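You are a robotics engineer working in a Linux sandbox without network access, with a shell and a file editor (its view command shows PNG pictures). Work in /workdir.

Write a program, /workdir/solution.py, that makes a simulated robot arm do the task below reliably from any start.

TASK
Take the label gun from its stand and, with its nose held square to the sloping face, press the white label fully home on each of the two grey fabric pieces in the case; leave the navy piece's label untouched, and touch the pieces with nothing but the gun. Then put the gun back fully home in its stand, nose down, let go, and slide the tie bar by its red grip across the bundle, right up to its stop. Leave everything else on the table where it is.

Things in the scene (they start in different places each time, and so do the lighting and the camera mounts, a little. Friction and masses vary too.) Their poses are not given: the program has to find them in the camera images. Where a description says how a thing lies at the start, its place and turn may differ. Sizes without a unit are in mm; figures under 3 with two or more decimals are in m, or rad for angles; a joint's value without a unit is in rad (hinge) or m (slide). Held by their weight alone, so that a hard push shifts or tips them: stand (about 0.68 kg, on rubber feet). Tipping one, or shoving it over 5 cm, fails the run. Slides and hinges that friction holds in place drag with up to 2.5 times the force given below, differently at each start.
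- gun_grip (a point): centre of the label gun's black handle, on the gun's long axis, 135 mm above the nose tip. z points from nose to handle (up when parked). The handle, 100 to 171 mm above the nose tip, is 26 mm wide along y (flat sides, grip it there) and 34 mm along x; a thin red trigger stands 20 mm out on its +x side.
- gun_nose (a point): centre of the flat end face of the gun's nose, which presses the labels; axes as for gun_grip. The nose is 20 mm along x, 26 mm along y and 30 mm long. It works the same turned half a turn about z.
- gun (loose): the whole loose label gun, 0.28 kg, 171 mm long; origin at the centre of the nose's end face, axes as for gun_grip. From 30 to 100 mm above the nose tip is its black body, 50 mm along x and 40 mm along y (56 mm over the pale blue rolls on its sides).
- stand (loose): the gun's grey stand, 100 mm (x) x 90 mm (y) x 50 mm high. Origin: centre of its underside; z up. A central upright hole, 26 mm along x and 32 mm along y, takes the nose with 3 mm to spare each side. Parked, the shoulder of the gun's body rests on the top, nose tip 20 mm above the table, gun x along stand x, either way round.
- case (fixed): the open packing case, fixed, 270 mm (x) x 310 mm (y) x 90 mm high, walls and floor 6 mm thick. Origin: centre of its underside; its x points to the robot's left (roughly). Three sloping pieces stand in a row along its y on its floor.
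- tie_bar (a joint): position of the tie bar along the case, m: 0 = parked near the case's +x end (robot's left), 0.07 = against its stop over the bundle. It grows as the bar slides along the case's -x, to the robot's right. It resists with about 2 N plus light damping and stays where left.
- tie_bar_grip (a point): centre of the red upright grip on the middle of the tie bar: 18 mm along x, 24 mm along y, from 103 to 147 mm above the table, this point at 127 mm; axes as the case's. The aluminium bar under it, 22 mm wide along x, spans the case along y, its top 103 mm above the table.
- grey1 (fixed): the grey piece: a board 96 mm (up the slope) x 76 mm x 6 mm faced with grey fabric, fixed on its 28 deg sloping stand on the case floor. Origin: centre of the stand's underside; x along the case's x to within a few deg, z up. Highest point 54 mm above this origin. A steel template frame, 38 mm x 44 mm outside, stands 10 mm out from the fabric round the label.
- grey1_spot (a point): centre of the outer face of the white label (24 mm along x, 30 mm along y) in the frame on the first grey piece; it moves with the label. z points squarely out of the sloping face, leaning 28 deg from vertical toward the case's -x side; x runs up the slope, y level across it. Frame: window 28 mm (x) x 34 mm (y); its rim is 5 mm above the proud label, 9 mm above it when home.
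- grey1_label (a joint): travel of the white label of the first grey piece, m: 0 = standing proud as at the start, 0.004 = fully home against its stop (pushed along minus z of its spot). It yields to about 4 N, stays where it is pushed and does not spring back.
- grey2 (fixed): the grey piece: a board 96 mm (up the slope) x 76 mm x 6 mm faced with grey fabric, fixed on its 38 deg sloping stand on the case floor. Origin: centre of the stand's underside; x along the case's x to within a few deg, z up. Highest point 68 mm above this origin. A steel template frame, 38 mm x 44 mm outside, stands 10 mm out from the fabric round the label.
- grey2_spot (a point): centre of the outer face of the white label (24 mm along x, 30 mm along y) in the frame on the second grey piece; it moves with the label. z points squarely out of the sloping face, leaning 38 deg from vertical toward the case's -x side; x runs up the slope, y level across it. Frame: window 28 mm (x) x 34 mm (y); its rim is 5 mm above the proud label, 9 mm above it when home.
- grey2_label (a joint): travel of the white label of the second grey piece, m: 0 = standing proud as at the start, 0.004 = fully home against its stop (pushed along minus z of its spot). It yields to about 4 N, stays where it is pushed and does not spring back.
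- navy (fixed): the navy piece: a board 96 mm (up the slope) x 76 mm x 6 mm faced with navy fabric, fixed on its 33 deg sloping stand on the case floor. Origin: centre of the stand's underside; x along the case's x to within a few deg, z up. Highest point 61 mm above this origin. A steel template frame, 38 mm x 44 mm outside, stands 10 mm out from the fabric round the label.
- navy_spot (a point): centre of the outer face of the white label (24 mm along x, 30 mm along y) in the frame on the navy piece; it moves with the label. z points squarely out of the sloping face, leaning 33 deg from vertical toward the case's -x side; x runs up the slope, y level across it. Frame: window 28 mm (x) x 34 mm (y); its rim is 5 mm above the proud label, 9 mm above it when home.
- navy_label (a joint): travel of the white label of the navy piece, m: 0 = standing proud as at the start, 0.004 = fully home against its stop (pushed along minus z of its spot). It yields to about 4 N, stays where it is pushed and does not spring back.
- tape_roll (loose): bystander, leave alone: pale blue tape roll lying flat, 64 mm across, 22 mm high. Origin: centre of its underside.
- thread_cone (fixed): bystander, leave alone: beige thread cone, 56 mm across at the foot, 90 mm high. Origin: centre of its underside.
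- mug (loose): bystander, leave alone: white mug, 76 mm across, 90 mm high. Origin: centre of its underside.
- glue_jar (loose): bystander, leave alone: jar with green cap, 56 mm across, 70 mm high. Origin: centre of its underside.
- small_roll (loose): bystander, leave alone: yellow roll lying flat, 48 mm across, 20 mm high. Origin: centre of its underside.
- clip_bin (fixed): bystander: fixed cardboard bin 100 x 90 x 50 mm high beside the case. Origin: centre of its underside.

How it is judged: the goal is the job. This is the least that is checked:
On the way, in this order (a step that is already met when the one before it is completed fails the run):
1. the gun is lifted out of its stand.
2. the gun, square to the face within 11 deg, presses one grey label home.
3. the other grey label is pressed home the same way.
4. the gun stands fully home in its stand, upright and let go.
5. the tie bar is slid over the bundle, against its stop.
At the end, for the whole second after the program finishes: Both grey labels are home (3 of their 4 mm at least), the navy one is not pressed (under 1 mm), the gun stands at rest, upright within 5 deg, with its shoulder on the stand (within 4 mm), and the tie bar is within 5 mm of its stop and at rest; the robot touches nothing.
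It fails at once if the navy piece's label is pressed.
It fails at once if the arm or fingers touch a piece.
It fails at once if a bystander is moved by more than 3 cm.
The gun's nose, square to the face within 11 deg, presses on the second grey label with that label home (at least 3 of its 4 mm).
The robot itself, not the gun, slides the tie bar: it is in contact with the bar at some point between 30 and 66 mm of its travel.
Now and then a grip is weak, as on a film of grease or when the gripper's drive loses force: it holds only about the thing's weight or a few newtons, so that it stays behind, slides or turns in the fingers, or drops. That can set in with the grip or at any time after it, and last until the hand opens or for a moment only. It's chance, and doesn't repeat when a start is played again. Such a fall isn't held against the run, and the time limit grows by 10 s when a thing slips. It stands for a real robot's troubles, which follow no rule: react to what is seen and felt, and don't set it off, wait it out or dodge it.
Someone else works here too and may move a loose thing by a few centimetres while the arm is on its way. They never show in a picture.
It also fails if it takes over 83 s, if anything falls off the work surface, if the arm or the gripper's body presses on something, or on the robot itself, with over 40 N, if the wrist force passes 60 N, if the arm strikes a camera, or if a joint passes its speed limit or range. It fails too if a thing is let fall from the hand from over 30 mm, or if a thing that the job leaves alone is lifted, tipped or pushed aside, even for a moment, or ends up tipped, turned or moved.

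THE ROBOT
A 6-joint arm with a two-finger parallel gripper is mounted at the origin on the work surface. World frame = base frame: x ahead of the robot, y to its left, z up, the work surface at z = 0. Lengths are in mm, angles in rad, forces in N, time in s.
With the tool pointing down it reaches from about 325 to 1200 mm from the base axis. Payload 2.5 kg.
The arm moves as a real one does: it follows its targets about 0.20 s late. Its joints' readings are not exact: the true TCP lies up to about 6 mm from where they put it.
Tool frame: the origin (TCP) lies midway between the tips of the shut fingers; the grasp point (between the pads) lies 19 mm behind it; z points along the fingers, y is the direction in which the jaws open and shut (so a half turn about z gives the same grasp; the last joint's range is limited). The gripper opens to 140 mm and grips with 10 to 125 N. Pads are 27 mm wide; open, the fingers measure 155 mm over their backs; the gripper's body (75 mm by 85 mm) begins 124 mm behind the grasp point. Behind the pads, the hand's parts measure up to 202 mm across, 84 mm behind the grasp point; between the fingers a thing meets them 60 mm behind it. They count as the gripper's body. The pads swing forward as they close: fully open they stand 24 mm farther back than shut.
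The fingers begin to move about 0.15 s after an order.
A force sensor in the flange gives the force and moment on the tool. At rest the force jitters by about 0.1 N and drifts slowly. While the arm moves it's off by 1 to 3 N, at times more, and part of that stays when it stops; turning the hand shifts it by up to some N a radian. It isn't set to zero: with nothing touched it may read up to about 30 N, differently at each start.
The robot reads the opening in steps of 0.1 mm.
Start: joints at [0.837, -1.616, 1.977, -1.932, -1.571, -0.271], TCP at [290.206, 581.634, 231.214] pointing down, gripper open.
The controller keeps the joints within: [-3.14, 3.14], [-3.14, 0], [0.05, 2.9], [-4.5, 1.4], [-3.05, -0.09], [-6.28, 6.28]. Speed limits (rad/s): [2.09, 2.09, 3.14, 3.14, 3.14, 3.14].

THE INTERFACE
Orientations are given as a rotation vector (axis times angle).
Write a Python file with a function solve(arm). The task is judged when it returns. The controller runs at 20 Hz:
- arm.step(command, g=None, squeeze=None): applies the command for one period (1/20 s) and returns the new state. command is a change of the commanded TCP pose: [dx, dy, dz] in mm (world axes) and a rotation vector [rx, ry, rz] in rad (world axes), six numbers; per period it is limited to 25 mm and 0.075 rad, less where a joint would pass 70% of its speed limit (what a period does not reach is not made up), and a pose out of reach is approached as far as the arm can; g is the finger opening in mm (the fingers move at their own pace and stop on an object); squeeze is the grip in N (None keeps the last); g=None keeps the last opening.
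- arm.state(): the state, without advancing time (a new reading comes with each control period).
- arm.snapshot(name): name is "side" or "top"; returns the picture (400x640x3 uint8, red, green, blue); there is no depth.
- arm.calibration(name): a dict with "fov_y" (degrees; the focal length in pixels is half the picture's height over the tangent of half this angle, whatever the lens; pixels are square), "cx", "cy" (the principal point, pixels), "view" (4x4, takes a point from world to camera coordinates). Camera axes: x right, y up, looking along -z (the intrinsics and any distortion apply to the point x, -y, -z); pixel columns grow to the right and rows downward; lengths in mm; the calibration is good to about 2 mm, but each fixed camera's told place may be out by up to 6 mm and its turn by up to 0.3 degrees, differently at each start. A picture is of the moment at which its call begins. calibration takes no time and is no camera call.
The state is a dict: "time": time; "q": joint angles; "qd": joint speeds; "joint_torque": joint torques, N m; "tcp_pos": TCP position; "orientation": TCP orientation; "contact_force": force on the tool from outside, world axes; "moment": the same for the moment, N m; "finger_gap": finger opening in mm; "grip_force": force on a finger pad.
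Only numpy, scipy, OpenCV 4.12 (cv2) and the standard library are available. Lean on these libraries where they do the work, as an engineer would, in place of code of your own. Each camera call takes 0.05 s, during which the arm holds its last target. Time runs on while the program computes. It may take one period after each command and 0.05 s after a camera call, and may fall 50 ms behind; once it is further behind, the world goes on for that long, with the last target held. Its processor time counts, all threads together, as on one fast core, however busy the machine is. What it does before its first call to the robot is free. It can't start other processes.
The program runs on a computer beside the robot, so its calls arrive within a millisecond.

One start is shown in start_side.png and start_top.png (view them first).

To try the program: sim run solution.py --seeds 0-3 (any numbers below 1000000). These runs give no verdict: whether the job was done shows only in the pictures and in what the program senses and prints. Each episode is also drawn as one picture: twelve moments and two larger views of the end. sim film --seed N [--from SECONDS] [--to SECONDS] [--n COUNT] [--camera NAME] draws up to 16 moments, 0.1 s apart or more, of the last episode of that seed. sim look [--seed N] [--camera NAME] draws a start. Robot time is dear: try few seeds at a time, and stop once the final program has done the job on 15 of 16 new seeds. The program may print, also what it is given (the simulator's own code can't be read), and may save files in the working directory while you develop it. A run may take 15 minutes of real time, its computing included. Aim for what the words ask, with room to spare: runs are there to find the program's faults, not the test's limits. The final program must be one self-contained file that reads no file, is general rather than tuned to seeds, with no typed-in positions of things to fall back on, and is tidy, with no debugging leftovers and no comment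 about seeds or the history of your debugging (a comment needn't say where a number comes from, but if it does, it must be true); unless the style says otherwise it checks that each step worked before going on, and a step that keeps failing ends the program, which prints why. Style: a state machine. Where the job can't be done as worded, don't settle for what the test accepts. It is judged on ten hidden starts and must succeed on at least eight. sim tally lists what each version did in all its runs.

View /workdir/start_side.png

View /workdir/start_top.png

```bash
cd /workdir; ls -la; sim --help; sim run --help; sim look --help; sim film --help; python3 -V; nproc
```

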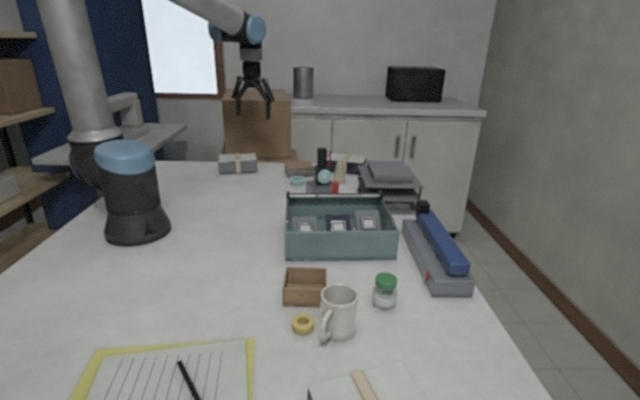

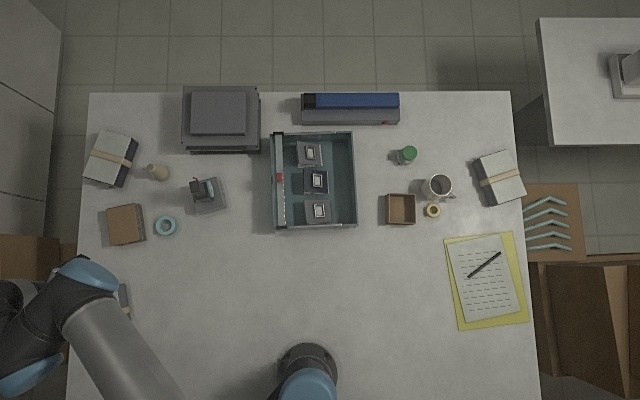

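```text
total 644
drwxr-xr-x  3 agent agent   4096 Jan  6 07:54 .
drwxr-xr-x 23 root  root    4096 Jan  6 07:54 ..
drwxr-xr-x  2 agent agent   4096 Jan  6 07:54 pics
-rw-r--r--  1 agent agent 307890 Jan  1  1970 start_side.png
-rw-r--r--  1 agent agent 334348 Jan  1  1970 start_top.png
usage: sim [-h] {run,look,film,tally} ...

positional arguments:
  {run,look,film,tally}

options:
  -h, --help            show this help message and exit
usage: sim run [-h] [--seeds SEEDS] [--film] program

positional arguments:
  program

options:
  -h, --help     show this help message and exit
  --seeds SEEDS
  --film
usage: sim look [-h] [--seed SEED] [--camera CAMERA]

options:
  -h, --help       show this help message and exit
  --seed SEED
  --camera CAMERA
usage: sim film [-h] [--seed SEED] [--from START] [--to STOP] [--n N]
                [--camera CAMERA]

options:
  -h, --help       show this help message and exit
  --seed SEED
  --from START
  --to STOP
  --n N
  --camera CAMERA
Python 3.13.15
4
```

```bash
cd /workdir; ls pics; mkdir -p dev; cat > dev/grab.py <<'E'
import numpy as np, cv2, pickle, os, time
def solve(arm):
    s=arm.state(); print(s)
    d={'state':s}
    for n in ('side','top'):
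        d[n+'_cal']=arm.calibration(n); print(d[n+'_cal'])
        d[n]=[arm.snapshot(n) for _ in range(8)]
    i=0
    while os.path.exists(f'/workdir/dev/g{i}.pkl'): i+=1
    pickle.dump(d,open(f'/workdir/dev/g{i}.pkl','wb'))
E
sim run dev/grab.py --seeds 0-1; ls dev pics
python3 -c "
import cv2
a=cv2.imread('start_top.png')[110:250,160:380];b=cv2.imread('start_side.png')[135:275,240:460]
import numpy as np
cv2.imwrite('dev/z.png',cv2.resize(np.vstack([a,b]),None,fx=5,fy=5,interpolation=cv2.INTER_CUBIC))"
```

View /workdir/dev/z.png

```text
seed 0: ran (2.1 s)
  peaks (forces smoothed over 0.04 s; joint_speed as a share of its limit): {'wrist_N': 0.04, 'joint_speed': 0.0}
  printed:
    {'time': 0.0, 'q': array([ 0.83698929, -1.61630577,  1.97742032, -1.93189592, -1.57079975,
           -0.27102797]), 'qd': array([ 1.00758711e-03, -5.57080977e-04, -1.78036863e-03, -7.26487612e-04,
           -1.47508123e-03,  5.57050961e-05]), 'joint_torque': array([ 1.75344168e-03, -4.00390007e+01, -4.45974206e+01, -4.24740731e+00,
            1.43043997e-03,  1.63495568e-03]), 'tcp_pos': array([290.20371344, 581.62136019, 231.20344856]), 'orientation': array([ 2.67167448e+00,  1.65278947e+00, -2.10504591e-05]), 'contact_force': array([  3.41619771,   6.41265718, -10.7314229 ]), 'moment': array([ 0.15045087, -0.19574534, -0.06816138]), 'grip_force': 0.0, 'finger_gap': 139.954}
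    {'fov_y': 54.97913775258492, 'cx': 320.63971108359664, 'cy': 204.6531364469693, 'view': array([[ 9.99927247e-01, -7.62579938e-03,  9.34601557e-03,
            -5.53664450e+02],
           [-5.96634662e-03,  3.60712699e-01,  9.32657896e-01,
            -9.56040258e+01],
           [-1.04834885e-02, -9.32645804e-01,  3.60640958e-01,
            -1.19590153e+03],
           [ 0.00000000e+00,  0.00000000e+00,  0.00000000e+00,
             1.00000000e+00]])}
    {'fov_y': 55.84486090191603, 'cx': 314.460371252217, 'cy': 199.32125744062913, 'view': array([[-7.31413908e-03, -9.99971609e-01,  1.81218494e-03,
            -1.89519537e+01],
           [ 9.87663212e-01, -6.94060647e-03,  1.56439150e-01,
            -5.60938967e+02],
           [-1.56422131e-01,  2.93404610e-03,  9.87685936e-01,
            -1.16765190e+03],
           [ 0.00000000e+00,  0.00000000e+00,  0.00000000e+00,
             1.00000000e+00]])}
seed 1: ran (2.1 s)
  peaks (forces smoothed over 0.04 s; joint_speed as a share of its limit): {'wrist_N': 0.04, 'joint_speed': 0.0}
  printed:
    {'time': 0.0, 'q': array([ 0.83700226, -1.61629389,  1.97740224, -1.93190883, -1.57079609,
           -0.27099368]), 'qd': array([-3.36456781e-04,  3.90376233e-04, -1.49370724e-03,  1.52968824e-06,
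            2.26497340e-03,  1.75157984e-03]), 'joint_torque': array([ 2.66601047e-03, -4.00445190e+01, -4.45953378e+01, -4.24678235e+00,
            6.08068742e-03,  3.87049962e-03]), 'tcp_pos': array([290.20551364, 581.637451  , 231.20938325]), 'orientation': array([-2.67169726e+00, -1.65276417e+00, -6.15637018e-06]), 'contact_force': array([ 0.91260484, -6.22265607, -2.77019108]), 'moment': array([-0.05759669,  0.03254257, -0.07871517]), 'grip_force': 0.0, 'finger_gap': 139.954}
    {'fov_y': 54.97913775258492, 'cx': 320.63971108359664, 'cy': 204.6531364469693, 'view': array([[ 9.99463774e-01, -2.01115283e-02, -2.58396977e-02,
            -5.47373532e+02],
           [ 3.14913103e-02,  3.74212172e-01,  9.26808258e-01,
            -1.16839073e+02],
           [-8.97000111e-03, -9.27125006e-01,  3.74644848e-01,
            -1.19021089e+03],
           [ 0.00000000e+00,  0.00000000e+00,  0.00000000e+00,
             1.00000000e+00]])}
    {'fov_y': 55.84486090191603, 'cx': 314.460371252217, 'cy': 199.32125744062913, 'view': array([[-1.99204831e-02, -9.99793232e-01, -4.08268315e-03,
             3.35490884e+00],
           [ 9.86087442e-01, -2.03211036e-02,  1.64980634e-01,
            -5.57211397e+02],
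           [-1.65029486e-01, -7.39388663e-04,  9.86288357e-01,
            -1.18644524e+03],
           [ 0.00000000e+00,  0.00000000e+00,  0.00000000e+00,
             1.00000000e+00]])}
2 run
dev:
g0.pkl
g1.pkl
grab.py

pics:
```

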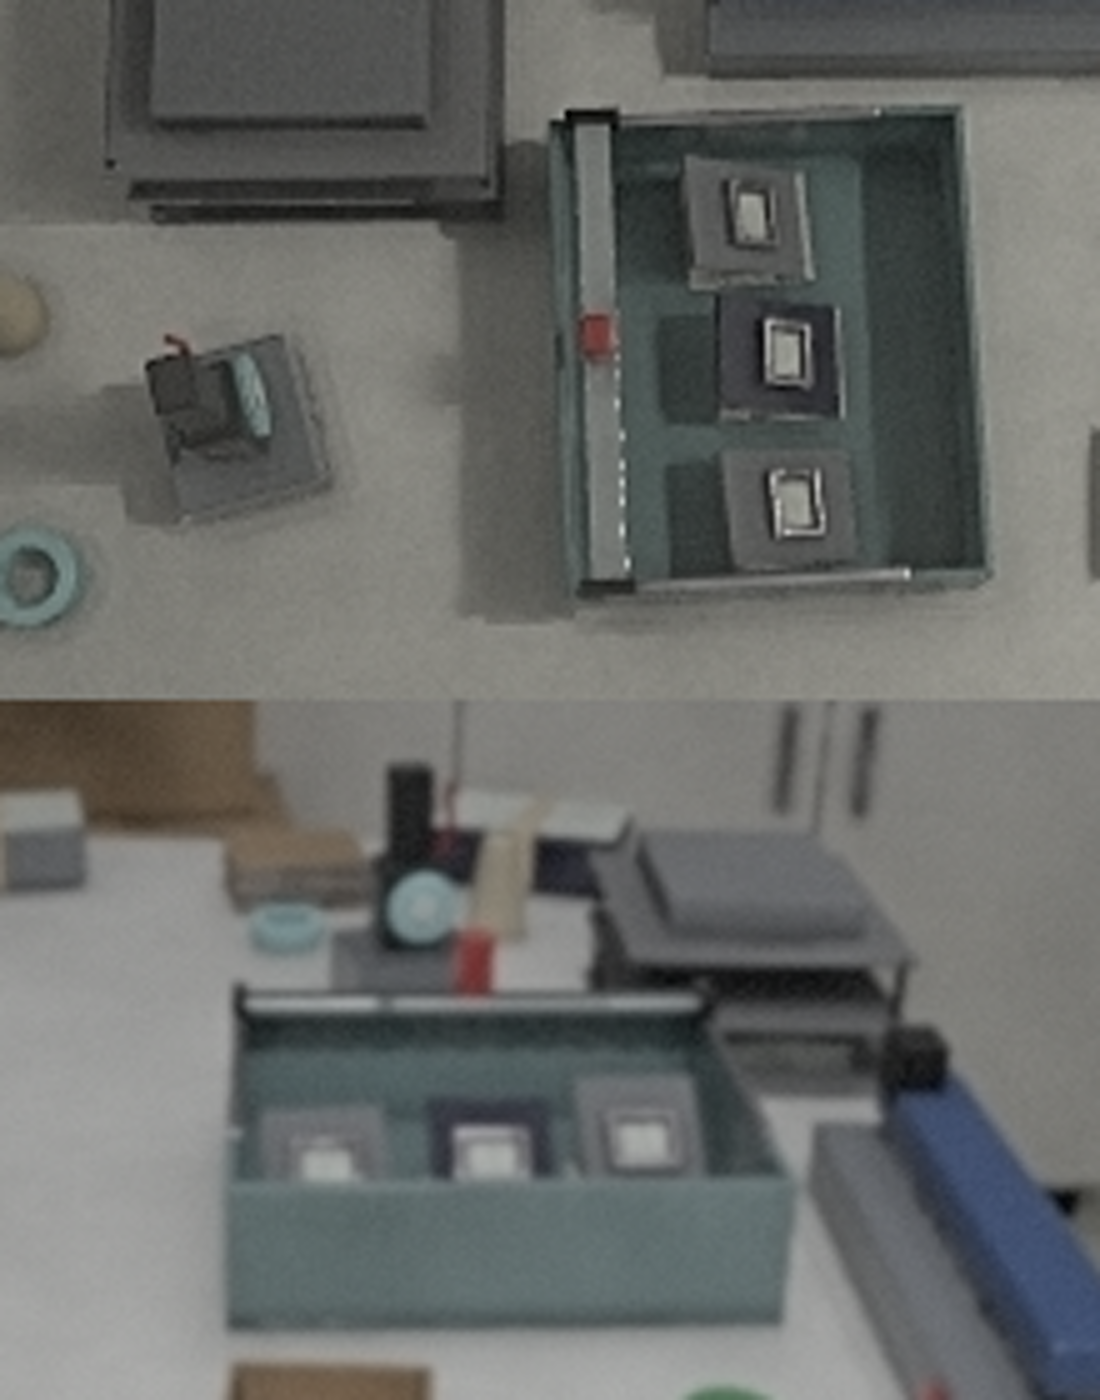

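```bash
cd /workdir; sim look --seed 2; sim look --seed 3 --camera top; ls -la pics; sim film --seed 0 --n 2; sim tally
```

```text
picture: /workdir/pics/look_1.png
picture: /workdir/pics/look_2.png
total 648
drwxr-xr-x 2 agent agent   4096 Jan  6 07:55 .
drwxr-xr-x 4 agent agent   4096 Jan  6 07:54 ..
-rw-r--r-- 1 agent agent 308395 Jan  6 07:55 look_1.png
-rw-r--r-- 1 agent agent 341210 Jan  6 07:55 look_2.png
picture: /workdir/pics/part_0_0.png
version 1, dev/grab.py: 2 runs, on seeds 0-1; peak wrist force 0 N, highest fall 0 mm, largest shift of a thing to be left alone 0 mm
The program as it stands hasn't run.
```

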